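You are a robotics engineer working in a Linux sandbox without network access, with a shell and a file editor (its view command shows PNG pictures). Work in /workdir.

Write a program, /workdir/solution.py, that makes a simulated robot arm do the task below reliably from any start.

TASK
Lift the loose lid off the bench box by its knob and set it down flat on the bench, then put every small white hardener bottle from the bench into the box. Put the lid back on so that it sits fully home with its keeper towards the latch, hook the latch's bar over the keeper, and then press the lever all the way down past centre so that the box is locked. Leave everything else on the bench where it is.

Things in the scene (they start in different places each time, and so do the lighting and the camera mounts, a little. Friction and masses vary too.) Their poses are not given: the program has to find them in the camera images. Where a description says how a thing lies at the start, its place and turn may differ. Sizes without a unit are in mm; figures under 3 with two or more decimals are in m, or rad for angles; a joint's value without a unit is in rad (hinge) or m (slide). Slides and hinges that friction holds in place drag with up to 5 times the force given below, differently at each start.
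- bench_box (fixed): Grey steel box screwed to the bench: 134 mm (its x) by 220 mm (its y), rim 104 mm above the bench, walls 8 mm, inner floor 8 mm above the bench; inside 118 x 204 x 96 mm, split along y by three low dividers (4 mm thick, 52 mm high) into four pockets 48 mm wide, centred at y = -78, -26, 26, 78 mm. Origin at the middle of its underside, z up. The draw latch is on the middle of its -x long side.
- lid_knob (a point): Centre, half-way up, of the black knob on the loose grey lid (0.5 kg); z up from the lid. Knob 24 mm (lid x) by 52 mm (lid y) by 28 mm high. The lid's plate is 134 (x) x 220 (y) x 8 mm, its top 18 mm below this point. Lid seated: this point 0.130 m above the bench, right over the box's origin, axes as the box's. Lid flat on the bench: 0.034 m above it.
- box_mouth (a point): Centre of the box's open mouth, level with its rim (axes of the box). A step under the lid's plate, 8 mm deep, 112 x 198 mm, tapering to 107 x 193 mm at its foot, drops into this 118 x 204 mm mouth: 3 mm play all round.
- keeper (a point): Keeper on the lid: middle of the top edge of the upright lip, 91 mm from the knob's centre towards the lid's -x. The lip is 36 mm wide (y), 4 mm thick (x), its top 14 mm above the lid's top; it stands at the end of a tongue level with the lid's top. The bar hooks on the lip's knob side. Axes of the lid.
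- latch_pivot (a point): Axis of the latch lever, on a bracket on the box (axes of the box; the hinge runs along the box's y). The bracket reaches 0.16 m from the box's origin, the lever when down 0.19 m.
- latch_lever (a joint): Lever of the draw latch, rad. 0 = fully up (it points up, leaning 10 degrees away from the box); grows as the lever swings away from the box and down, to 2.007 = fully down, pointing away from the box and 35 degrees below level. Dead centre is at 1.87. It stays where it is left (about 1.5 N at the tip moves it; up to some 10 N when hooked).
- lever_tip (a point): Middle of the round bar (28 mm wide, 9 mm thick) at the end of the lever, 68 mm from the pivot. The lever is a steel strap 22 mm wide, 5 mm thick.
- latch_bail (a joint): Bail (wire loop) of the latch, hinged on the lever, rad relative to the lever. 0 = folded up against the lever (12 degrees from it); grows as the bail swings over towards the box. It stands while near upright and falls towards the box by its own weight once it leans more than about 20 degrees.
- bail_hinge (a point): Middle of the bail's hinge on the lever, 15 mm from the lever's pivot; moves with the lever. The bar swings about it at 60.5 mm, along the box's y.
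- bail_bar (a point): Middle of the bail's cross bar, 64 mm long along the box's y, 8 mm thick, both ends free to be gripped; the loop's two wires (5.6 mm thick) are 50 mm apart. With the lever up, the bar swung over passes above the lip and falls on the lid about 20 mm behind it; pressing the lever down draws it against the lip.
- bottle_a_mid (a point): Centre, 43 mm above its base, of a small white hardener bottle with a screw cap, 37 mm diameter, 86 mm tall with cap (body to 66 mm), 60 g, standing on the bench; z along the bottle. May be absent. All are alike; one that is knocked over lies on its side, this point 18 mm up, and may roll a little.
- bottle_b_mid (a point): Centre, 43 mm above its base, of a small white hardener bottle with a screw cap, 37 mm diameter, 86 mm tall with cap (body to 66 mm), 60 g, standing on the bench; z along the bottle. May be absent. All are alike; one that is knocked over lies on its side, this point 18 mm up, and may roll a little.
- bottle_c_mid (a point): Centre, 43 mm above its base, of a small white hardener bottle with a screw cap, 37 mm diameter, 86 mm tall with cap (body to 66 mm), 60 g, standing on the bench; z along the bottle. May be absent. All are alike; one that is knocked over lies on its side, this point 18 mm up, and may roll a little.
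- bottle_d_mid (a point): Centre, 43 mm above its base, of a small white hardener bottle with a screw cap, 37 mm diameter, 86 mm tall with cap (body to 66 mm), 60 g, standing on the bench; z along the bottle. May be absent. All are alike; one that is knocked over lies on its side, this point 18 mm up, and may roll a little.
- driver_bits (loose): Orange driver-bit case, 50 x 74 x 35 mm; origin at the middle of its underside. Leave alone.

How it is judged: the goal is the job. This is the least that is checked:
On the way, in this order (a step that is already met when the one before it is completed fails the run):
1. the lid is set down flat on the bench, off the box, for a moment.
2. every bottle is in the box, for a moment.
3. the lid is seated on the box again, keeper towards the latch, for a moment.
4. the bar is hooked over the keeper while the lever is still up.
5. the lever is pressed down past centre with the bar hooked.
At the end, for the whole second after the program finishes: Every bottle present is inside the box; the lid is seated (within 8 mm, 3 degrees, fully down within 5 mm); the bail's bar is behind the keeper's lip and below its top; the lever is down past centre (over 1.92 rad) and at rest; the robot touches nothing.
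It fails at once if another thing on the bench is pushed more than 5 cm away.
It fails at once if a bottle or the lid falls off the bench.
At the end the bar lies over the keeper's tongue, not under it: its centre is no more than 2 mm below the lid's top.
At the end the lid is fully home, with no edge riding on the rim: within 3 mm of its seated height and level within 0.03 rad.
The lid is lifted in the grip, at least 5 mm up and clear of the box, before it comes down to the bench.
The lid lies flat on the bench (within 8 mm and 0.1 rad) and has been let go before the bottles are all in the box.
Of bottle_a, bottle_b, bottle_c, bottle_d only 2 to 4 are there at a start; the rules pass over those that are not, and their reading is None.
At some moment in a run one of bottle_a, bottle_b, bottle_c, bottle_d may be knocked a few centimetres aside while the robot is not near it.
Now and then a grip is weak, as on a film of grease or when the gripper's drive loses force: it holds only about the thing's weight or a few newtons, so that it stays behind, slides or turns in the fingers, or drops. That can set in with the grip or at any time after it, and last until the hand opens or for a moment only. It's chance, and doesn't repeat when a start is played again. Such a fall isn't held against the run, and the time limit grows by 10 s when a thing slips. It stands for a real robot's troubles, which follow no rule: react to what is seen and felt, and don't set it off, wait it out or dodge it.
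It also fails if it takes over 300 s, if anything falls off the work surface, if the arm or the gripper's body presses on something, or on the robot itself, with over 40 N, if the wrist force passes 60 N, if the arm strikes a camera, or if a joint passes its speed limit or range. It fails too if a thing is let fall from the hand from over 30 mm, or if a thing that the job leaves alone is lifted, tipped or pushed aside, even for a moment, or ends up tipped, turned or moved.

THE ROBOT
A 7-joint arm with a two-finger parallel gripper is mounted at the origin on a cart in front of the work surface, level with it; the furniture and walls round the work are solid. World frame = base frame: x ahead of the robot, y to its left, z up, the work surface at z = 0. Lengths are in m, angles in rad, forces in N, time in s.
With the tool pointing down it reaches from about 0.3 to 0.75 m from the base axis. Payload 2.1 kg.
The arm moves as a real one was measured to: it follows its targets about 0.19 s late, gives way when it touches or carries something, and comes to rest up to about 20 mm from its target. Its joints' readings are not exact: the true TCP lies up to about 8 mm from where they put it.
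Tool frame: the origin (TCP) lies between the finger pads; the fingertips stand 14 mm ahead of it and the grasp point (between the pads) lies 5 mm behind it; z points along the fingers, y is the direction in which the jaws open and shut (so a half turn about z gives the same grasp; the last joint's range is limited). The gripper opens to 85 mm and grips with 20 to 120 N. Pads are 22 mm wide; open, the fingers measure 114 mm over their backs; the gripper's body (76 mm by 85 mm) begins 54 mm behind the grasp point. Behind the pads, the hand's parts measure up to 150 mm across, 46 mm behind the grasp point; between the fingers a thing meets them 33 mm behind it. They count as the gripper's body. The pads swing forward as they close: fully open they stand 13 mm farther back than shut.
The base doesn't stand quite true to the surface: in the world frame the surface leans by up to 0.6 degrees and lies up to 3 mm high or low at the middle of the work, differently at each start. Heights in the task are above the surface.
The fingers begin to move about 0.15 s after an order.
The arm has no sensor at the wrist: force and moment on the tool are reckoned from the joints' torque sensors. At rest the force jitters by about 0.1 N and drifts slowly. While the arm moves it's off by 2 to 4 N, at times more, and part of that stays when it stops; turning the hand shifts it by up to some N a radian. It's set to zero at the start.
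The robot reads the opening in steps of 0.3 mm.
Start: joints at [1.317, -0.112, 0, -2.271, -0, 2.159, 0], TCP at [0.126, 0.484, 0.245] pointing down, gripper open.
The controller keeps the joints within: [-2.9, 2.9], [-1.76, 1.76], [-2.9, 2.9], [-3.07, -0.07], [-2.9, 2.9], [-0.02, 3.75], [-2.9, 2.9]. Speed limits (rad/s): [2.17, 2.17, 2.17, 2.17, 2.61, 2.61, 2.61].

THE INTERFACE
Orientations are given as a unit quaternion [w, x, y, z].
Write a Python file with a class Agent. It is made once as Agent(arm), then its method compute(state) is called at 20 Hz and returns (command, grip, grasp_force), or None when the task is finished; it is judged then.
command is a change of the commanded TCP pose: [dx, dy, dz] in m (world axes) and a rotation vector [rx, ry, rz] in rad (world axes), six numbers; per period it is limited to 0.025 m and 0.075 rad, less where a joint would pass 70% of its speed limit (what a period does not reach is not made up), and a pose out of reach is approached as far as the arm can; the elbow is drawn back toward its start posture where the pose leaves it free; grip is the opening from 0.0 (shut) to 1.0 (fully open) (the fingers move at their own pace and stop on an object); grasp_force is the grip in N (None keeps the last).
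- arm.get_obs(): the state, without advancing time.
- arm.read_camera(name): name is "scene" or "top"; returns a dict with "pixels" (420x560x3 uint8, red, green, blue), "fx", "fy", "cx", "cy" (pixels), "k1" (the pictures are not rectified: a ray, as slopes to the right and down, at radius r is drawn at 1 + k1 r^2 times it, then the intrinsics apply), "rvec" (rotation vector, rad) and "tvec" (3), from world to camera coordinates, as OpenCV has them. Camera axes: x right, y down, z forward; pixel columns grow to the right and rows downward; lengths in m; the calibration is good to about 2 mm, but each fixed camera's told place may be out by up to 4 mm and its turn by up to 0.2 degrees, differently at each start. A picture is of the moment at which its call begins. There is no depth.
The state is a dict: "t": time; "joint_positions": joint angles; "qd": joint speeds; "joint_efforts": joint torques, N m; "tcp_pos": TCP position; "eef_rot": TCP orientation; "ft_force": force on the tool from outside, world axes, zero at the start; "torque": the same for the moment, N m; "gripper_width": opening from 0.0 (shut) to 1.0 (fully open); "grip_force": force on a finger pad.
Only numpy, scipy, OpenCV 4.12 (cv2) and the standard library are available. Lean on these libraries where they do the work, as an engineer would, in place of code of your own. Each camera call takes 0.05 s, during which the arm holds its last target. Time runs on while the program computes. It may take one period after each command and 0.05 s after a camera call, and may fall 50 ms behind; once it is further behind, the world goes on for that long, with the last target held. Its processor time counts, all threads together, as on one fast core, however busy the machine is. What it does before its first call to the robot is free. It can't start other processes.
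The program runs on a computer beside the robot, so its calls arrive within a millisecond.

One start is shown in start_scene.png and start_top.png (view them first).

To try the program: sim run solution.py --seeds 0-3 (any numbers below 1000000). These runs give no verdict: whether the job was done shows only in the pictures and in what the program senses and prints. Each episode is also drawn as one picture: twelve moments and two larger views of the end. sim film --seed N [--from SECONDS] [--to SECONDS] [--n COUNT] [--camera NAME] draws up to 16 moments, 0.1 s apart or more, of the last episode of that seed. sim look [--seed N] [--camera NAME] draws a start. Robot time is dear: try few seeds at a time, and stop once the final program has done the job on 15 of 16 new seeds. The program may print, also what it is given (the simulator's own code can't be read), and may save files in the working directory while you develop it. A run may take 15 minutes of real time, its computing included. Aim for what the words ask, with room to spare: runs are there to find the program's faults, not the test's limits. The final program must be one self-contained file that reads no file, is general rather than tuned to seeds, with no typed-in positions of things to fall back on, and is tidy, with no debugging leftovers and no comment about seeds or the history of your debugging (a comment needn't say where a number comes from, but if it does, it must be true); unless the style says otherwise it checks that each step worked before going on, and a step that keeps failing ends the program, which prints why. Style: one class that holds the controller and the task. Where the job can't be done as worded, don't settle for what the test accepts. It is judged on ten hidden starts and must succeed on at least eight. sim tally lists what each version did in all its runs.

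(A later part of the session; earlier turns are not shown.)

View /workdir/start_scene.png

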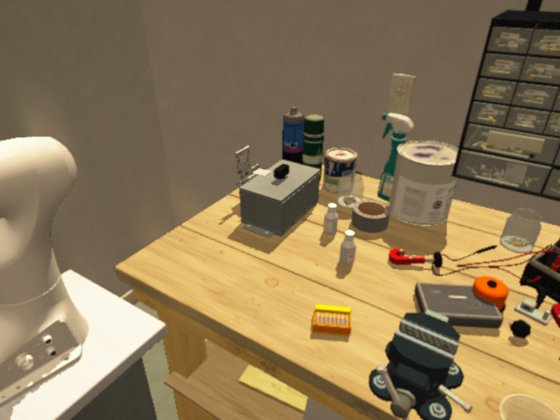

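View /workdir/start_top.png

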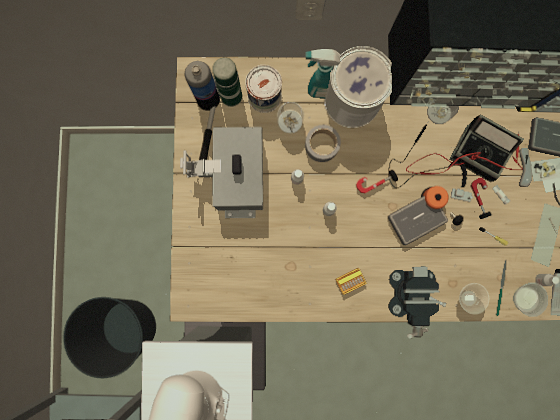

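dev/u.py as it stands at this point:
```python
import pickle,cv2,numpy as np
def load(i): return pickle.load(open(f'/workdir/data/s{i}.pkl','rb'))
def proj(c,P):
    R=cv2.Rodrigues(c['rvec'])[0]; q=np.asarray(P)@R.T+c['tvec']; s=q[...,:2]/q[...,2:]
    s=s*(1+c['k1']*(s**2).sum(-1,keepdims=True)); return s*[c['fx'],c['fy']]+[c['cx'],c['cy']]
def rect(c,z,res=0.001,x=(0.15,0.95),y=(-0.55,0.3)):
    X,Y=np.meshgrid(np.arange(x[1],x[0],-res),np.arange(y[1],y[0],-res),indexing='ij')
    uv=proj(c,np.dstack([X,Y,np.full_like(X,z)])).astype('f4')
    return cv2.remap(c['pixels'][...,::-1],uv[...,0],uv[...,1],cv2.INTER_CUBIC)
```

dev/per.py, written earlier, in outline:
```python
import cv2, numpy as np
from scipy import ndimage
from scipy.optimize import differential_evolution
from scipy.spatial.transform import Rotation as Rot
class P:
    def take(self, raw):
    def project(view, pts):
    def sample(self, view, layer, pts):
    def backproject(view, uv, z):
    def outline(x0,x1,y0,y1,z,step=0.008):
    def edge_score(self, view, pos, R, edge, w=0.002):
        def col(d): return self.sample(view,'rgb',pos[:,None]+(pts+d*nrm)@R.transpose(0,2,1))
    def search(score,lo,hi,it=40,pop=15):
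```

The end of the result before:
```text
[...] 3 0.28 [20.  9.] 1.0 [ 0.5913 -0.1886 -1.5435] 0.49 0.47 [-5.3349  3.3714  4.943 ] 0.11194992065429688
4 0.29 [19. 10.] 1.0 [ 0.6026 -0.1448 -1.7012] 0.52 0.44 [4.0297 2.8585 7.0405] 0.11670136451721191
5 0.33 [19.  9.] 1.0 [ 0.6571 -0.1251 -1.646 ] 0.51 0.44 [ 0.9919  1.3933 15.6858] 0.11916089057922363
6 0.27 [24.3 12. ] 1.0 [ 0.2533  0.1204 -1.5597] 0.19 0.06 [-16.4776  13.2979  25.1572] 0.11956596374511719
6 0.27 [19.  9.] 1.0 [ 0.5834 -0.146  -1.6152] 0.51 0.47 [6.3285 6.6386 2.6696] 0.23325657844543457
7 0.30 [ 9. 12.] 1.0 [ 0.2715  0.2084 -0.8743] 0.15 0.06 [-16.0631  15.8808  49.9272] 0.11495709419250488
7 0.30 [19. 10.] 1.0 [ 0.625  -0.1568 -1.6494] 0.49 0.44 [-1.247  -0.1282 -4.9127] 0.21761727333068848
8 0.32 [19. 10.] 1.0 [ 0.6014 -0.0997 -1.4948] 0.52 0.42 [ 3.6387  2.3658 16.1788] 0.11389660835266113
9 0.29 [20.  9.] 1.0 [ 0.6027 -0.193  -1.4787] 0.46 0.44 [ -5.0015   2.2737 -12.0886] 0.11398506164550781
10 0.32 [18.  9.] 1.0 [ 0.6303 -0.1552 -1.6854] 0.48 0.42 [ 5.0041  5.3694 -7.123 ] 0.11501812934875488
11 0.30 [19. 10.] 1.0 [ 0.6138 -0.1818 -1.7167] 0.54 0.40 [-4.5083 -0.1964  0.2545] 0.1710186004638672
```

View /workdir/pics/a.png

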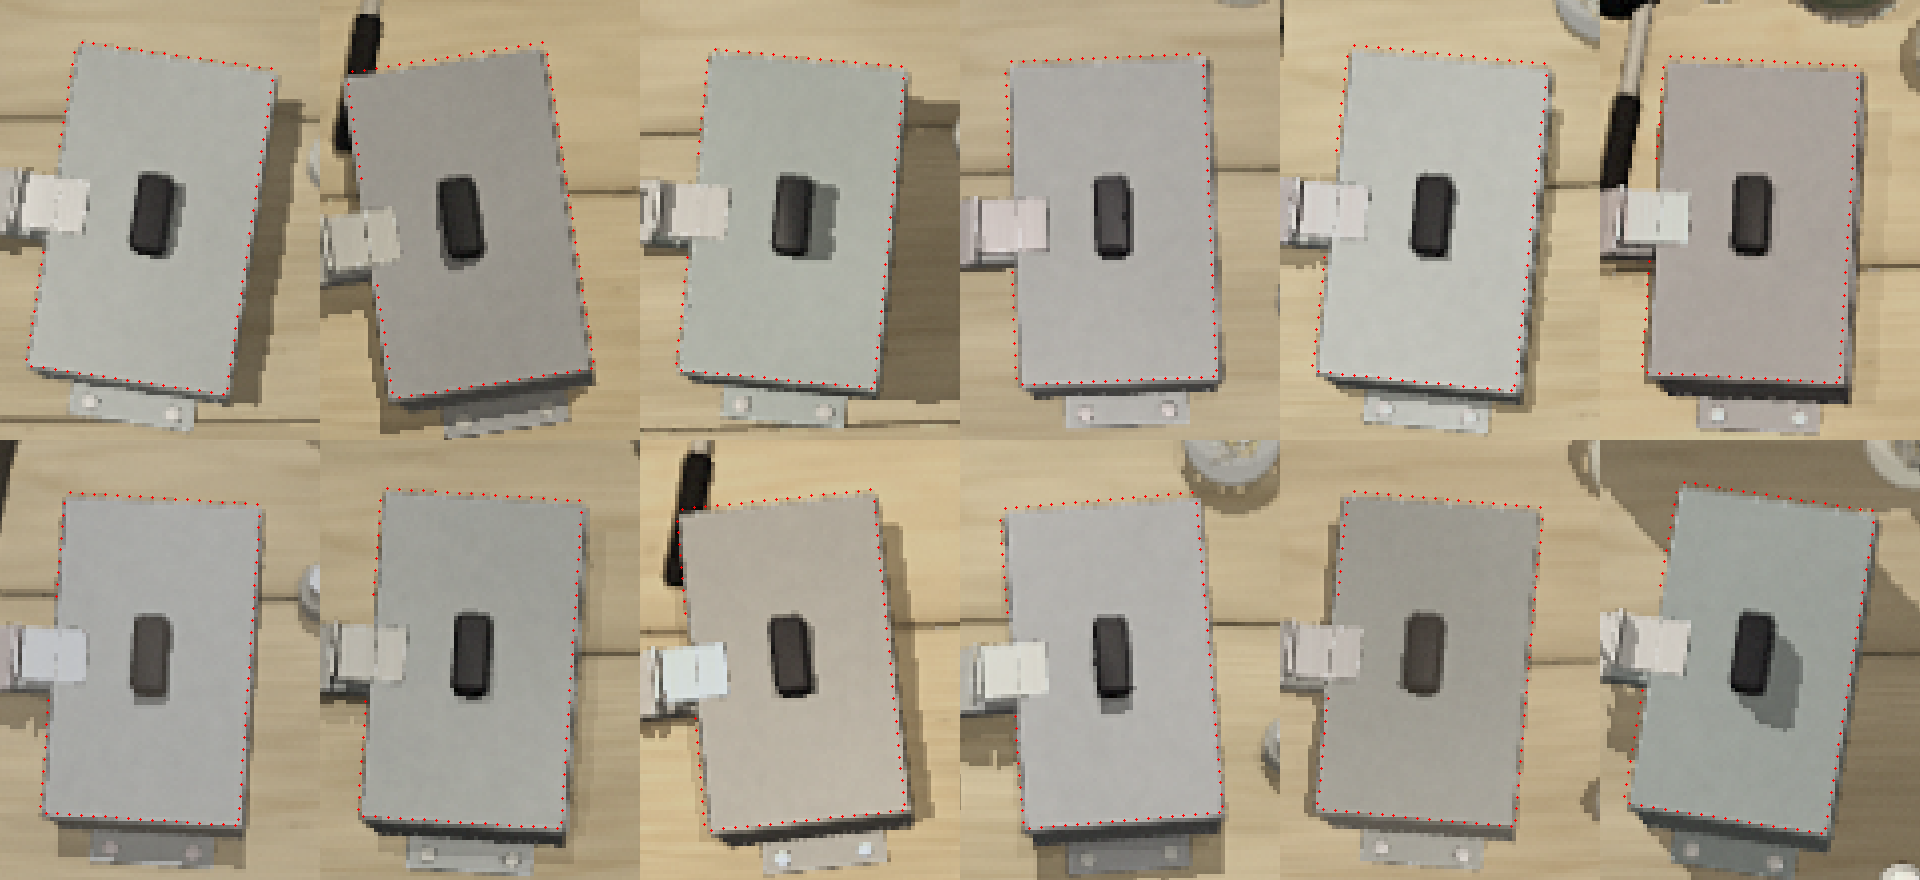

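```bash
cd /workdir; cat > dev/t2.py <<'E'
from u import *; from per import *; import time
np.set_printoptions(precision=2,suppress=True,linewidth=200)
p=P(); ims=[]
def ring(r,z,n=16):
    a=np.arange(n)*2*np.pi/n; return np.c_[r*np.cos(a),r*np.sin(a),np.full(n,z)]
for i in range(12):
    d=load(i); top=p.take(d['top']); sc=p.take(d['scene']); t=time.time()
    w=np.clip(top['warmth'],0,.63); th=cv2.threshold((w*400).astype('u1'),0,255,cv2.THRESH_OTSU)[0]/400; wood=np.median(w[w>th])
    top['grey']=(top['warmth']<wood-.13).astype('f4'); wl=np.median(top['light'][w>th])
    e=p.outline(-.067,.067,-.11,.11,LID_TOP); keep=~((e[0][:,0]<-.06)&(abs(e[0][:,1])<.03)); e=(e[0][keep],e[1][keep])
    res=[]
    def pol(X,v):
        R=Rot.from_euler('z',X[:,2]).as_matrix(); pos=np.c_[X[:,:2],np.full(len(X),.13)]
        col=lambda d:p.sample(v,'rgb',pos[:,None]+(e[0]+d*e[1])@R.transpose(0,2,1))
        return np.sqrt(np.linalg.norm(col(.0012)-col(-.0012),axis=-1)).mean(1)
    for uv,size in p.knobs(top):
        k=p.backproject(top,uv,.144)
        if not .4<np.hypot(*k[:2])<.8 or p.sample(top,'grey',k+ring(.05,0)).mean()<.8: continue
        f=lambda X,v=top,w=.002:p.edge_score(v,np.c_[X[:,:2],np.full(len(X),.13)],Rot.from_euler('z',X[:,2]).as_matrix(),e,w)
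        x,s=p.search(lambda X:f(X,top,.005),[k[0]-.006,k[1]-.006,-np.pi],[k[0]+.006,k[1]+.006,0],15)
        x,s=p.search(f,x-[.004,.004,.05],x+[.004,.004,.05],25); x0=x
        x,s=p.search(lambda X:pol(X,top),x-[.002,.002,.02],x+[.002,.002,.02],25)
    x2,s2=p.search(lambda X:f(X,sc),x-[.02,.02,.002],x+[.02,.02,.002],35)
    x2,s2=p.search(lambda X:pol(X,sc),x2-[.003,.003,.002],x2+[.003,.003,.002],35)
    dd=p.project(sc,np.r_[x2[:2],.13])-p.project(sc,np.r_[x[:2],.13]); sc['cx']+=dd[0]; sc['cy']+=dd[1]
    print('seed',i,'polish',(x-x0)*1e3,'knob',(k[:2]-x[:2])*1e3,'scene px',dd)
    R=Rot.from_euler('z',x[2]); o=np.r_[x[:2],0]
    # bar
    def bar(X):
        s=0
        for v in (top,sc):
            c=lambda dx,dz:p.sample(v,'light',o+np.stack(np.broadcast_arrays(X[:,0,None]+dx,np.linspace(-.028,.028,15)[None],X[:,1,None]+dz),-1)@R.as_matrix().T)
            s=s+((c(0,.002)-.5*c(.007,.002)-.5*c(-.007,.002)) if v is top else (c(0,.002)-.5*c(0,.011)-.5*c(0,-.007))).mean(1)
        return s
    b,s=p.search(bar,[-.165,.15],[-.11,.19]); print('   bar',b*1e3,s,'r from pivot',np.hypot(b[0]+.1255,b[1]-.0953)*1e3)
    top['blue']=top['rgb'][...,2].copy()
    resp=cv2.GaussianBlur(top['blue'],(0,0),2.2)-cv2.GaussianBlur(top['blue'],(0,0),4)
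    for v,u in zip(*np.nonzero((resp==ndimage.maximum_filter(resp,9))&(resp>6))):
        c=p.backproject(top,(u,v),.086); c[2]=0
        if not .25<np.hypot(*c[:2])<.85: continue
        cap=p.sample(top,'light',c+np.r_[ring(.006,.086),ring(.002,.086,4)]); sh=p.sample(top,'light',c+ring(.014,.086))
        F=np.array([resp[v,u],cap.min()/wl,cap.std()/wl,np.percentile(sh,80)/cap.mean(),p.sample(top,'grey',c+ring(.013,.05)).mean(),p.sample(top,'grey',c+ring(.028,.04)).mean(),p.sample(sc,'light',c+ring(.004,.086)).mean()/p.sample(sc,'light',c+np.array([[0,0,z] for z in (.02,.03,.04,.06)])).mean()])
        if F[4]>.7 and F[1]>.8: print('     ',c[:2],F)
E
python3 dev/t2.py
```

```text
seed 0 polish [-1.4  -1.6  -5.65] knob [317.98  61.1 ] scene px [ 0.21 -0.37]
   bar [-134.01  166.58] 88.06399536132812 r from pivot 71.78643391259746
      [ 0.63 -0.23] [12.23  1.03  0.02  1.    0.8   0.62  1.  ]
      [ 0.61 -0.29] [32.    1.28  0.04  0.74  1.    0.    1.79]
      [ 0.6  -0.18] [10.77  0.99  0.02  1.    1.    1.    1.84]
      [ 0.59 -0.23] [11.6   1.03  0.01  1.01  0.79  0.62  1.  ]
      [ 0.57 -0.14] [15.5   1.06  0.01  1.    1.    1.    1.08]
      [ 0.57 -0.08] [17.42  1.29  0.02  0.97  1.    0.79  1.13]
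      [ 0.56 -0.06] [18.16  1.01  0.03  0.94  0.75  0.62  1.04]
      [ 0.56 -0.19] [14.53  0.83  0.07  1.03  1.    1.    2.04]
      [ 0.55 -0.22] [12.47  1.02  0.02  1.    0.8   0.62  1.02]
      [ 0.53 -0.15] [11.17  1.07  0.01  1.01  1.    1.    1.59]
      [ 0.52 -0.38] [31.05  1.4   0.01  0.76  1.    0.    1.75]
      [ 0.51 -0.22] [12.89  0.98  0.03  1.02  0.72  0.62  0.99]
      [ 0.5  -0.45] [29.99  1.39  0.02  0.73  1.    0.    1.56]
      [ 0.47 -0.09] [11.21  1.13  0.01  1.    0.95  0.5   1.01]
      [ 0.46 -0.21] [14.95  1.07  0.    1.    0.85  0.5   1.  ]
      [ 0.46 -0.38] [30.32  1.38  0.02  0.76  1.    0.    1.63]
      [ 0.43 -0.15] [10.38  1.11  0.01  0.99  0.77  0.62  0.91]
      [ 0.43 -0.18] [15.37  1.07  0.07  0.96  0.76  0.5   0.93]
      [ 0.35 -0.62] [20.51  0.94  0.02  1.01  0.89  0.66  0.52]
      [ 0.35 -0.63] [18.41  0.92  0.03  1.02  1.    0.64  0.5 ]
      [ 0.28 -0.66] [23.11  0.94  0.09  0.9   0.84  0.88  1.32]
      [ 0.26 -0.56] [26.51  0.8   0.05  0.78  1.    0.44  1.07]
      [0.01 0.37] [12.56  0.8   0.    0.99  0.98  0.65  0.99]
seed 1 polish [-1.97  1.6   3.1 ] knob [ 270.89 -255.21] scene px [1.71 0.25]
   bar [-141.18  162.45] 68.71916961669922 r from pivot 68.9588199025891
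      [0.73 0.35] [6.08 0.83 0.   0.99 1.   0.81 0.99]
      [ 0.7  -0.03] [13.05  0.94  0.    1.    1.    0.69  0.54]
      [ 0.67 -0.03] [10.6   0.94  0.01  1.    1.    0.76  0.64]
      [ 0.65 -0.28] [32.68  1.39  0.01  0.74  1.    0.    1.7 ]
      [ 0.65 -0.09] [8.47 0.9  0.01 1.   1.   1.   0.93]
      [ 0.61 -0.04] [7.27 1.01 0.04 1.01 1.   0.95 1.27]
      [ 0.61 -0.12] [13.6   0.86  0.02  1.01  1.    1.    1.32]
      [ 0.61 -0.01] [9.41 1.03 0.02 1.01 1.   0.81 1.24]
      [ 0.6  -0.07] [12.78  0.81  0.05  1.03  1.    1.    1.47]
      [0.59 0.06] [11.44  0.96  0.03  0.92  0.78  0.74  0.81]
      [ 0.59 -0.02] [13.38  1.05  0.02  0.99  0.97  0.8   1.58]
      [ 0.57 -0.1 ] [8.84 0.82 0.04 1.02 1.   1.   1.72]
      [ 0.56 -0.04] [7.57 0.89 0.02 1.01 0.94 0.72 1.98]
      [ 0.51 -0.16] [10.21  0.93  0.    1.    1.    0.56  1.02]
      [ 0.51 -0.11] [9.69 0.91 0.01 1.   1.   1.   1.  ]
      [ 0.5  -0.05] [13.7   0.94  0.01  0.99  0.99  0.52  0.99]
      [ 0.47 -0.36] [32.73  1.38  0.01  0.75  1.    0.    1.74]
      [ 0.35 -0.61] [21.49  0.94  0.03  1.02  0.9   0.64  0.45]
      [ 0.29 -0.76] [28.2   1.31  0.02  0.88  0.8   0.21  1.12]
      [ 0.28 -0.65] [19.91  0.85  0.08  0.95  0.84  0.88  1.36]
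      [ 0.2  -0.58] [9.13 0.84 0.   0.99 0.95 0.77 1.2 ]
      [ 0.18 -0.59] [10.87  0.83  0.07  0.88  1.    1.    0.41]
seed 2 polish [-1.78 -1.34 -0.  ] knob [ 315.35 -175.35] scene px [-2.12  1.13]
   bar [-129.65  167.18] 92.57835388183594 r from pivot 72.0009959078457
      [0.73 0.35] [10.52  0.85  0.    1.    1.    0.9   0.98]
      [0.69 0.35] [6.59 0.83 0.   1.   1.   1.   1.01]
      [0.66 0.35] [7.85 0.85 0.   0.99 1.   1.   1.01]
      [ 0.63 -0.31] [39.54  1.31  0.03  0.76  1.    0.    1.76]
      [ 0.62 -0.25] [11.44  1.01  0.01  1.    0.85  0.62  1.  ]
      [ 0.6 -0.2] [11.56  1.01  0.01  0.99  1.    1.    2.  ]
      [ 0.6  -0.08] [11.67  0.82  0.09  1.    0.75  0.62  0.86]
      [0.61 0.35] [7.87 0.86 0.   1.   1.   1.   1.02]
      [ 0.59 -0.24] [11.58  1.01  0.01  1.    0.79  0.62  1.02]
      [ 0.58 -0.16] [13.84  0.97  0.02  1.01  1.    1.    0.86]
      [ 0.57 -0.11] [16.74  1.21  0.01  0.98  0.99  0.84  1.13]
      [ 0.56 -0.22] [10.24  0.98  0.02  1.01  1.    1.    2.38]
      [0.55 0.35] [8.05 0.86 0.   0.99 1.   1.   1.  ]
      [ 0.53 -0.18] [11.8   1.05  0.    1.    1.    1.    1.78]
      [ 0.52 -0.42] [35.9   1.36  0.02  0.76  1.    0.    1.6 ]
      [ 0.52 -0.23] [13.03  1.03  0.01  1.01  0.82  0.62  1.03]
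      [ 0.51 -0.31] [39.19  1.25  0.05  0.79  1.    0.    1.55]
      [ 0.5  -0.23] [12.29  1.03  0.01  1.01  0.83  0.62  1.03]
      [0.51 0.35] [7.96 0.86 0.   0.99 1.   1.   1.01]
      [ 0.48 -0.11] [9.55 1.06 0.01 1.   0.91 0.49 0.99]
      [ 0.47 -0.16] [6.91 1.06 0.   1.   1.   1.   1.02]
      [ 0.46 -0.23] [16.38  1.01  0.01  1.    0.81  0.5   1.04]
      [0.44 0.35] [7.73 0.86 0.   0.99 1.   1.   1.01]
      [ 0.41 -0.43] [36.55  1.37  0.02  0.79  1.    0.    1.64]
      [0.41 0.35] [7.6  0.86 0.   0.99 1.   1.   0.98]
      [ 0.35 -0.62] [20.92  0.91  0.03  1.01  0.88  0.67  0.36]
      [0.38 0.35] [7.18 0.84 0.   1.   1.   1.   1.  ]
      [0.33 0.35] [7.62 0.84 0.   1.   1.   1.   0.95]
      [ 0.28 -0.66] [21.55  0.86  0.07  0.96  0.84  0.86  1.52]
      [0.31 0.35] [7.61 0.84 0.01 1.   1.   1.   0.88]
      [ 0.21 -0.65] [7.27 0.82 0.01 0.99 1.   0.83 0.31]
      [ 0.21 -0.59] [8.43 0.83 0.01 1.   0.86 0.74 1.03]
      [ 0.18 -0.59] [16.84  0.88  0.09  0.84  1.    0.99  1.29]
      [0.03 0.33] [7.24 0.8  0.01 1.   1.   1.   1.  ]
      [-0.04  0.32] [15.37  0.81  0.01  1.    1.    1.    1.06]
seed 3 polish [-1.95 -1.58  1.2 ] knob [284.19  85.87] scene px [-1.63  0.4 ]
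   bar [-141.25  163.47] 77.7895278930664 r from pivot 69.96485629890857
      [ 0.7  -0.25] [6.88 1.02 0.01 1.01 0.93 0.44 1.43]
      [ 0.63 -0.19] [7.8  1.03 0.01 1.01 1.   1.   1.11]
      [ 0.6  -0.03] [10.14  0.92  0.06  1.01  0.74  0.4   0.68]
      [ 0.6  -0.17] [13.26  1.05  0.01  1.    1.    1.    1.23]
      [ 0.59 -0.21] [13.34  0.94  0.03  1.01  1.    1.    1.55]
      [ 0.58 -0.11] [15.08  1.2   0.02  1.    0.83  0.76  1.46]
      [ 0.58 -0.08] [10.71  0.95  0.01  1.    0.79  0.57  1.34]
      [ 0.56 -0.19] [9.07 1.05 0.01 1.01 1.   1.   1.88]
      [ 0.54 -0.32] [31.72  1.4   0.01  0.7   1.    0.    1.93]
      [ 0.53 -0.48] [31.73  1.39  0.01  0.72  1.    0.    2.02]
      [ 0.49 -0.25] [13.04  1.09  0.01  0.99  0.89  0.55  1.  ]
      [ 0.49 -0.19] [8.59 1.1  0.   1.   1.   1.   1.03]
      [ 0.49 -0.14] [11.88  1.06  0.02  1.    0.79  0.5   0.98]
      [ 0.35 -0.62] [24.99  1.08  0.01  0.99  0.88  0.67  0.42]
      [ 0.34 -0.56] [31.75  0.86  0.06  0.78  0.89  0.41  1.02]
      [ 0.28 -0.66] [21.74  0.8   0.1   0.95  0.83  0.84  0.97]
      [ 0.26 -0.56] [29.96  0.83  0.06  0.77  0.97  0.39  1.16]
seed 4 polish [-1.98 -1.61  6.63] knob [269.96  47.15] scene px [-0.02 -0.68]
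   bar [-142.63  163.93] 68.14794921875 r from pivot 70.73396538631819
      [ 0.71 -0.1 ] [6.58 1.06 0.   1.   1.   0.52 0.29]
      [ 0.7  -0.22] [8.2  1.06 0.   1.   0.88 0.44 1.23]
      [ 0.65 -0.15] [10.99  1.07  0.    1.    1.    1.    1.45]
      [ 0.63 -0.21] [11.25  1.07  0.    1.    0.83  0.62  1.17]
      [ 0.61 -0.32] [33.43  1.2   0.01  0.78  1.    0.    1.69]
      [ 0.61 -0.12] [17.67  0.89  0.06  1.02  1.    1.    0.94]
      [ 0.6  -0.17] [18.06  1.    0.02  1.    1.    1.    2.35]
      [ 0.6 -0.2] [10.26  1.07  0.01  1.    0.82  0.62  1.12]
      [ 0.61 -0.04] [17.07  0.98  0.01  0.99  0.79  0.62  0.95]
      [ 0.6  -0.07] [15.17  1.14  0.01  1.    0.95  0.77  1.18]
      [ 0.58 -0.2 ] [10.22  1.07  0.01  1.    0.81  0.62  1.12]
      [ 0.57 -0.08] [7.05 1.08 0.01 1.   0.99 0.73 1.73]
      [ 0.57 -0.14] [11.14  0.95  0.04  1.02  1.    1.    1.77]
      [ 0.55 -0.2 ] [10.13  1.02  0.02  1.01  0.8   0.62  1.13]
      [ 0.53 -0.42] [31.53  1.22  0.01  0.78  1.    0.    1.83]
      [ 0.52 -0.19] [10.73  1.05  0.01  1.01  0.8   0.62  1.13]
      [ 0.51 -0.09] [12.04  1.09  0.01  1.    0.99  0.75  1.  ]
      [ 0.51 -0.11] [11.37  1.09  0.01  1.    1.    0.97  1.03]
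      [ 0.5  -0.13] [10.99  1.08  0.01  1.    1.    1.    1.02]
      [ 0.49 -0.19] [19.22  1.06  0.01  1.    0.73  0.5   0.98]
      [ 0.49 -0.29] [32.34  1.22  0.01  0.76  1.    0.    1.79]
      [ 0.35 -0.61] [21.73  0.85  0.01  1.    0.89  0.64  0.51]
      [ 0.28 -0.76] [30.53  1.16  0.02  0.86  0.87  0.34  1.48]
seed 5 polish [-2.   -1.04  5.94] knob [ 188.28 -431.52] scene px [ 0.22 -0.07]
   bar [-118.6   167.14] 127.65219116210938 r from pivot 72.1669734844262
      [ 0.7  -0.13] [8.92 0.91 0.01 1.   1.   1.   1.52]
      [ 0.68 -0.04] [16.85  1.08  0.04  1.03  0.99  0.88  1.2 ]
      [ 0.66 -0.15] [13.56  0.9   0.01  1.01  1.    1.    2.71]
      [ 0.66 -0.05] [17.68  1.14  0.01  1.    0.99  0.82  1.67]
      [ 0.66 -0.07] [13.04  1.16  0.01  1.    1.    0.94  1.64]
      [ 0.63 -0.12] [9.87 0.9  0.01 1.01 1.   1.   2.03]
      [ 0.62 -0.07] [7.4  0.95 0.01 0.99 1.   0.74 2.38]
      [ 0.56 -0.07] [11.99  0.95  0.01  1.    1.    0.56  0.95]
      [ 0.56 -0.09] [11.78  0.92  0.01  1.    1.    0.88  1.02]
      [ 0.56 -0.11] [11.72  0.94  0.    1.01  1.    1.    0.97]
      [ 0.56 -0.18] [15.58  0.96  0.01  0.99  0.93  0.55  0.95]
      [ 0.55 -0.39] [35.42  1.23  0.01  0.77  1.    0.    1.87]
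      [ 0.53 -0.12] [13.85  0.96  0.    1.    0.72  0.56  0.76]
      [ 0.43 -0.41] [35.24  1.2   0.02  0.79  1.    0.    1.69]
      [ 0.35 -0.62] [20.71  0.87  0.01  1.01  0.91  0.62  0.47]
      [ 0.28 -0.76] [34.1   1.2   0.01  0.84  1.    0.31  1.26]
seed 6 polish [-1.73 -0.72 14.15] knob [ 261.98 -408.4 ] scene px [-0.75 -1.3 ]
   bar [-143.51  163.61] 85.12671661376953 r from pivot 70.64502419563046
      [ 0.69 -0.09] [6.87 1.07 0.01 1.   1.   0.55 0.31]
      [ 0.69 -0.21] [7.19 1.08 0.   1.   0.87 0.44 1.18]
      [ 0.64 -0.26] [27.14  1.24  0.01  0.82  1.    0.    1.62]
      [ 0.64 -0.2 ] [6.45 1.07 0.01 1.   0.86 0.62 1.14]
      [ 0.63 -0.14] [7.68 1.02 0.02 1.01 1.   1.   1.19]
      [0.6  0.01] [14.75  0.96  0.05  0.97  0.82  0.33  0.75]
      [ 0.59 -0.12] [12.33  0.97  0.03  1.01  1.    1.    0.75]
      [ 0.58 -0.16] [13.49  0.97  0.03  1.01  1.    1.    1.68]
      [ 0.58 -0.06] [16.    1.22  0.01  0.99  0.97  0.81  1.22]
      [ 0.58 -0.39] [25.37  1.22  0.01  0.84  1.    0.    1.53]
      [ 0.55 -0.15] [7.48 0.97 0.03 1.01 1.   1.   1.56]
      [ 0.54 -0.09] [6.73 1.03 0.01 1.   1.   0.69 1.65]
      [ 0.51 -0.31] [27.88  1.24  0.01  0.77  1.    0.    1.64]
      [ 0.49 -0.09] [10.87  1.06  0.    1.    0.95  0.52  0.99]
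      [ 0.48 -0.14] [9.84 1.08 0.   1.   1.   1.   1.  ]
      [ 0.48 -0.2 ] [13.89  1.07  0.01  1.    0.82  0.49  1.01]
      [ 0.46 -0.41] [27.81  1.23  0.01  0.78  1.    0.    1.64]
      [ 0.35 -0.62] [16.01  0.86  0.01  1.    0.74  0.52  0.42]
      [ 0.29 -0.77] [26.22  1.21  0.01  0.85  0.79  0.25  1.28]
      [-0.11  0.53] [8.67 0.82 0.01 1.02 1.   1.   1.06]
seed 7 polish [-1.94 -1.15  7.28] knob [253.58  58.99] scene px [0.03 0.48]
   bar [-140.69  165.8 ] 96.78387451171875 r from pivot 72.11327420787445
      [ 0.67 -0.16] [8.5  1.01 0.01 1.   1.   1.   1.63]
      [0.64 0.  ] [10.56  0.84  0.07  1.01  0.77  0.47  0.53]
      [ 0.63 -0.13] [14.24  0.99  0.02  1.01  1.    1.    1.18]
      [ 0.63 -0.18] [13.87  0.91  0.04  1.02  1.    1.    2.73]
      [ 0.63 -0.22] [6.96 1.05 0.01 0.99 0.88 0.62 1.29]
      [ 0.62 -0.08] [14.66  1.16  0.01  1.    1.    0.79  1.53]
      [ 0.62 -0.05] [13.43  0.87  0.03  1.02  0.71  0.56  1.41]
      [ 0.6  -0.22] [6.5  1.05 0.01 1.   0.82 0.62 1.21]
      [ 0.6 -0.1] [7.1  1.06 0.01 1.   1.   0.75 1.96]
      [ 0.59 -0.15] [9.12 0.99 0.02 1.01 1.   1.   1.99]
      [ 0.57 -0.21] [7.58 1.08 0.01 1.   0.84 0.62 1.23]
      [ 0.54 -0.45] [33.11  1.33  0.01  0.74  1.    0.    1.64]
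      [ 0.54 -0.31] [33.36  1.29  0.02  0.71  1.    0.    1.84]
      [ 0.53 -0.1 ] [11.65  1.08  0.    1.    1.    0.62  0.98]
      [ 0.53 -0.12] [11.36  1.03  0.02  1.    1.    0.92  0.99]
      [ 0.53 -0.14] [11.47  1.08  0.    0.99  1.    1.    0.97]
      [ 0.52 -0.21] [16.08  1.07  0.01  1.01  0.82  0.5   1.04]
      [ 0.5  -0.12] [14.    0.88  0.07  0.95  0.73  0.44  0.85]
      [ 0.44 -0.38] [34.41  1.33  0.01  0.71  1.    0.    1.7 ]
      [ 0.35 -0.62] [21.22  0.92  0.01  1.01  0.88  0.66  0.4 ]
      [ 0.29 -0.76] [34.18  1.28  0.01  0.87  1.    0.4   1.11]
seed 8 polish [-1.9  -1.59  8.88] knob [274.3    0.24] scene px [ 0.48 -0.6 ]
   bar [-126.3   166.38] 118.76778411865234 r from pivot 71.08110784169884
      [0.72 0.35] [10.67  0.83  0.    1.    1.    0.96  0.99]
      [ 0.7  -0.03] [17.49  1.08  0.    1.    1.    0.59  0.39]
      [ 0.65 -0.1 ] [8.66 1.1  0.01 1.   1.   1.   1.13]
      [0.65 0.35] [7.26 0.82 0.   1.   1.   1.   1.01]
      [ 0.63 -0.31] [33.3   1.39  0.02  0.79  1.    0.    1.55]
      [ 0.62 -0.16] [9.66 1.11 0.01 1.01 0.76 0.57 1.13]
      [ 0.61 -0.07] [12.84  1.1   0.01  1.01  1.    1.    1.15]
      [ 0.61 -0.12] [15.1   1.05  0.02  1.    1.    1.    1.81]
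      [ 0.61 -0.02] [16.28  1.37  0.01  1.    1.    0.81  1.17]
      [ 0.61 -0.04] [15.29  1.39  0.01  0.99  1.    1.    1.2 ]
      [0.62 0.35] [7.38 0.82 0.01 1.   1.   1.   1.01]
      [0.61 0.  ] [12.3   1.17  0.03  0.94  1.    0.68  1.08]
      [0.6  0.04] [11.63  0.85  0.14  1.13  0.93  0.5   0.93]
      [ 0.6  -0.16] [8.7  1.13 0.01 1.01 0.76 0.58 1.1 ]
      [ 0.59 -0.04] [15.6   1.38  0.01  1.    1.    0.94  1.48]
      [ 0.59 -0.02] [20.58  1.38  0.01  1.    0.95  0.81  1.5 ]
      [ 0.57 -0.16] [9.52 1.13 0.01 1.   0.7  0.58 1.08]
      [ 0.57 -0.4 ] [30.55  1.36  0.02  0.8   0.97  0.    1.63]
      [ 0.57 -0.1 ] [10.48  1.14  0.01  1.01  1.    1.    1.73]
      [ 0.55 -0.16] [10.06  1.15  0.01  1.    0.75  0.58  1.09]
      [0.54 0.35] [7.68 0.82 0.01 1.   1.   1.   1.  ]
      [ 0.5  -0.37] [32.68  1.4   0.01  0.75  1.    0.    1.64]
      [ 0.51 -0.17] [18.43  1.16  0.01  1.    0.77  0.49  0.95]
      [ 0.5  -0.11] [11.33  1.17  0.01  1.    1.    1.    0.98]
      [ 0.5  -0.09] [11.98  1.18  0.01  1.    1.    0.94  0.97]
      [ 0.5  -0.07] [11.8   1.15  0.01  1.    1.    0.77  0.99]
      [0.5  0.35] [7.75 0.82 0.01 0.99 1.   1.   1.  ]
      [0.43 0.35] [7.56 0.83 0.   0.99 1.   1.   1.  ]
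      [0.4  0.35] [7.28 0.82 0.01 0.99 1.   1.   1.  ]
      [ 0.35 -0.62] [22.24  0.86  0.05  1.03  0.88  0.67  0.6 ]
      [0.37 0.35] [7.01 0.82 0.   1.   1.   1.   1.  ]
      [0.32 0.35] [7.52 0.83 0.   1.   1.   1.   1.09]
      [ 0.28 -0.76] [31.92  1.33  0.02  0.9   0.9   0.25  1.39]
      [ 0.28 -0.66] [20.09  0.86  0.08  1.11  0.91  0.9   1.11]
      [ 0.2  -0.59] [10.    0.82  0.01  0.99  0.93  0.74  1.18]
      [ 0.2  -0.64] [6.77 0.82 0.03 0.98 1.   0.86 0.27]
      [ 0.18 -0.59] [12.15  0.85  0.09  0.84  1.    0.87  0.44]
seed 9 polish [ -1.99  -1.11 -11.66] knob [281.22  95.  ] scene px [-1.23  0.92]
   bar [-124.78  166.72] 134.98654174804688 r from pivot 71.42000227859788
      [ 0.71 -0.24] [11.84  1.03  0.    1.    0.93  0.45  1.92]
      [ 0.65 -0.19] [8.24 0.99 0.01 1.01 1.   1.   0.97]
      [ 0.63 -0.34] [35.95  1.25  0.02  0.76  1.    0.    1.85]
      [ 0.6  -0.22] [15.03  0.92  0.03  1.01  1.    1.    1.48]
      [ 0.6  -0.17] [14.55  0.93  0.03  1.01  1.    1.    1.51]
      [ 0.59 -0.12] [17.81  1.24  0.01  0.99  1.    0.81  1.6 ]
      [ 0.58 -0.09] [18.13  0.97  0.02  1.    0.74  0.59  1.79]
      [ 0.56 -0.14] [11.72  1.03  0.01  1.    0.9   0.68  2.46]
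      [ 0.56 -0.32] [34.29  1.24  0.02  0.79  1.    0.    1.99]
      [ 0.56 -0.4 ] [34.95  1.29  0.01  0.76  1.    0.    1.95]
      [ 0.51 -0.26] [15.58  1.03  0.01  1.    1.    0.56  0.96]
      [ 0.5 -0.2] [13.66  0.97  0.02  1.01  1.    1.    1.  ]
      [ 0.5  -0.15] [15.36  1.01  0.01  1.    0.98  0.51  1.01]
      [ 0.48 -0.38] [35.38  1.28  0.01  0.76  1.    0.    1.93]
      [ 0.29 -0.76] [30.75  1.26  0.01  0.88  0.96  0.31  1.13]
      [ 0.28 -0.65] [20.9   0.82  0.06  1.02  0.85  0.88  1.65]
      [-0.09  0.55] [9.85 0.92 0.02 1.02 1.   1.   1.13]
      [-0.07  0.25] [19.32  0.84  0.05  1.03  1.    1.    0.92]
seed 10 polish [-1.42  1.29  1.03] knob [ 212.19 -399.98] scene px [-0.43 -1.08]
   bar [-131.65  165.83] 70.11617279052734 r from pivot 70.79589486437445
      [ 0.68 -0.15] [6.73 0.91 0.   1.   1.   1.   1.17]
      [ 0.66 -0.01] [9.91 0.83 0.1  1.09 1.   0.55 1.04]
      [ 0.65 -0.1 ] [9.22 1.1  0.01 1.   1.   0.96 1.05]
      [ 0.64 -0.13] [10.55  0.81  0.04  1.03  1.    0.94  1.01]
      [ 0.63 -0.17] [10.97  0.84  0.03  1.01  0.99  0.95  1.45]
      [ 0.63 -0.07] [13.22  1.15  0.01  0.98  1.    0.76  1.25]
      [ 0.63 -0.09] [8.26 1.13 0.01 0.99 1.   1.   1.2 ]
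      [ 0.63 -0.04] [8.23 0.95 0.01 0.99 0.73 0.61 1.31]
      [ 0.62 -0.32] [32.93  1.36  0.01  0.72  1.    0.    1.35]
      [ 0.6  -0.14] [7.36 0.92 0.01 1.01 1.   1.   1.38]
      [ 0.55 -0.42] [30.48  1.3   0.03  0.76  1.    0.    1.38]
      [ 0.54 -0.29] [31.29  1.33  0.02  0.75  1.    0.    1.31]
      [ 0.54 -0.08] [9.31 0.98 0.   1.   1.   0.5  1.  ]
      [ 0.53 -0.12] [7.17 0.98 0.01 0.99 1.   1.   0.97]
      [ 0.53 -0.15] [6.38 0.98 0.   1.   1.   1.   0.98]
      [ 0.53 -0.19] [8.73 0.99 0.   0.99 1.   0.56 0.93]
      [ 0.5  -0.12] [13.82  0.96  0.07  0.95  0.74  0.45  0.86]
      [ 0.41 -0.42] [30.8   1.3   0.02  0.77  1.    0.    1.44]
      [ 0.35 -0.61] [25.73  0.99  0.03  1.01  0.88  0.6   0.5 ]
      [ 0.34 -0.56] [30.95  0.86  0.05  0.8   0.84  0.4   0.99]
      [ 0.29 -0.76] [30.91  1.37  0.01  0.88  0.79  0.25  1.04]
      [ 0.28 -0.65] [20.84  0.86  0.06  0.97  0.84  0.88  1.19]
seed 11 polish [-1.99 -1.28  5.35] knob [256.06  84.15] scene px [-0.38  0.95]
   bar [-143.36  162.31] 98.02166748046875 r from pivot 69.34880532813497
      [ 0.73 -0.14] [13.91  0.98  0.01  1.    1.    0.48  0.27]
      [0.72 0.34] [9.36 0.88 0.   1.   1.   0.86 0.99]
      [ 0.72 -0.18] [8.27 1.   0.01 1.   1.   0.79 1.14]
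      [ 0.72 -0.2 ] [8.62 0.99 0.01 1.   1.   0.78 1.57]
      [ 0.71 -0.25] [10.85  0.99  0.01  1.    0.88  0.45  1.06]
      [ 0.66 -0.19] [9.06 0.99 0.   1.   1.   1.   0.85]
      [0.65 0.34] [6.44 0.88 0.   1.   1.   1.   1.  ]
      [ 0.65 -0.25] [8.55 0.97 0.01 1.   0.92 0.64 1.01]
      [ 0.65 -0.02] [19.26  0.82  0.14  0.98  0.96  0.42  0.95]
      [ 0.64 -0.08] [19.5   0.98  0.08  0.89  1.    0.74  0.8 ]
      [ 0.64 -0.21] [12.56  0.86  0.04  1.02  1.    1.    1.82]
      [ 0.63 -0.24] [9.14 0.92 0.02 1.01 0.89 0.62 1.02]
      [ 0.62 -0.16] [14.39  0.93  0.02  1.01  1.    1.    0.65]
      [ 0.62 -0.11] [15.45  1.22  0.02  1.    1.    0.82  1.25]
      [0.61 0.34] [6.9  0.88 0.   1.   1.   1.   1.02]
      [ 0.59 -0.16] [10.28  0.95  0.01  1.    1.    1.    1.55]
      [ 0.58 -0.33] [35.    1.32  0.04  0.79  0.98  0.    1.63]
      [ 0.58 -0.24] [8.58 0.96 0.01 1.   0.88 0.62 0.99]
      [ 0.57 -0.12] [8.32 0.95 0.02 1.   0.88 0.62 1.92]
      [ 0.56 -0.23] [8.45 0.95 0.01 1.01 0.88 0.62 0.91]
      [0.53 0.34] [6.56 0.83 0.02 1.01 1.   1.   0.98]
      [ 0.52 -0.15] [11.26  0.94  0.02  1.    1.    0.98  1.  ]
      [ 0.51 -0.18] [11.19  0.91  0.03  1.01  1.    1.    1.01]
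      [ 0.51 -0.39] [35.62  1.4   0.02  0.73  1.    0.    1.56]
      [ 0.51 -0.23] [17.49  0.94  0.02  1.    0.88  0.5   1.03]
      [0.5  0.34] [7.05 0.89 0.   0.99 1.   1.   1.01]
      [0.47 0.34] [6.48 0.84 0.01 1.01 1.   1.   1.  ]
      [ 0.47 -0.28] [43.63  1.38  0.03  0.74  0.99  0.    1.39]
      [0.42 0.34] [6.73 0.82 0.02 1.   1.   1.   1.01]
      [0.39 0.34] [6.82 0.86 0.01 0.99 1.   1.   1.  ]
      [ 0.4  -0.41] [33.36  1.4   0.02  0.83  1.    0.    1.74]
      [ 0.35 -0.62] [21.03  1.01  0.01  1.    0.9   0.67  0.43]
      [ 0.35 -0.63] [18.99  1.01  0.01  1.01  1.    0.66  0.42]
      [0.3  0.34] [6.57 0.82 0.02 1.01 1.   1.   1.14]
      [ 0.27 -0.66] [20.42  0.89  0.07  0.97  0.86  0.88  1.39]
      [ 0.25 -0.56] [27.8   0.81  0.04  0.63  1.    0.39  1.25]
      [ 0.2  -0.21] [9.67 0.89 0.   0.99 0.96 0.68 1.01]
      [ 0.2  -0.59] [8.69 0.86 0.01 1.   0.83 0.79 1.49]
      [ 0.18 -0.59] [15.39  0.95  0.08  0.84  1.    1.    0.52]
      [ 0.16 -0.21] [9.08 0.88 0.   0.98 1.   1.   1.33]
      [0.04 0.34] [9.21 0.8  0.01 1.01 1.   1.   1.43]
      [0.   0.35] [13.    0.83  0.    0.99  1.    0.97  0.91]
      [-0.02  0.37] [12.16  0.8   0.01  0.99  1.    1.    0.93]
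```

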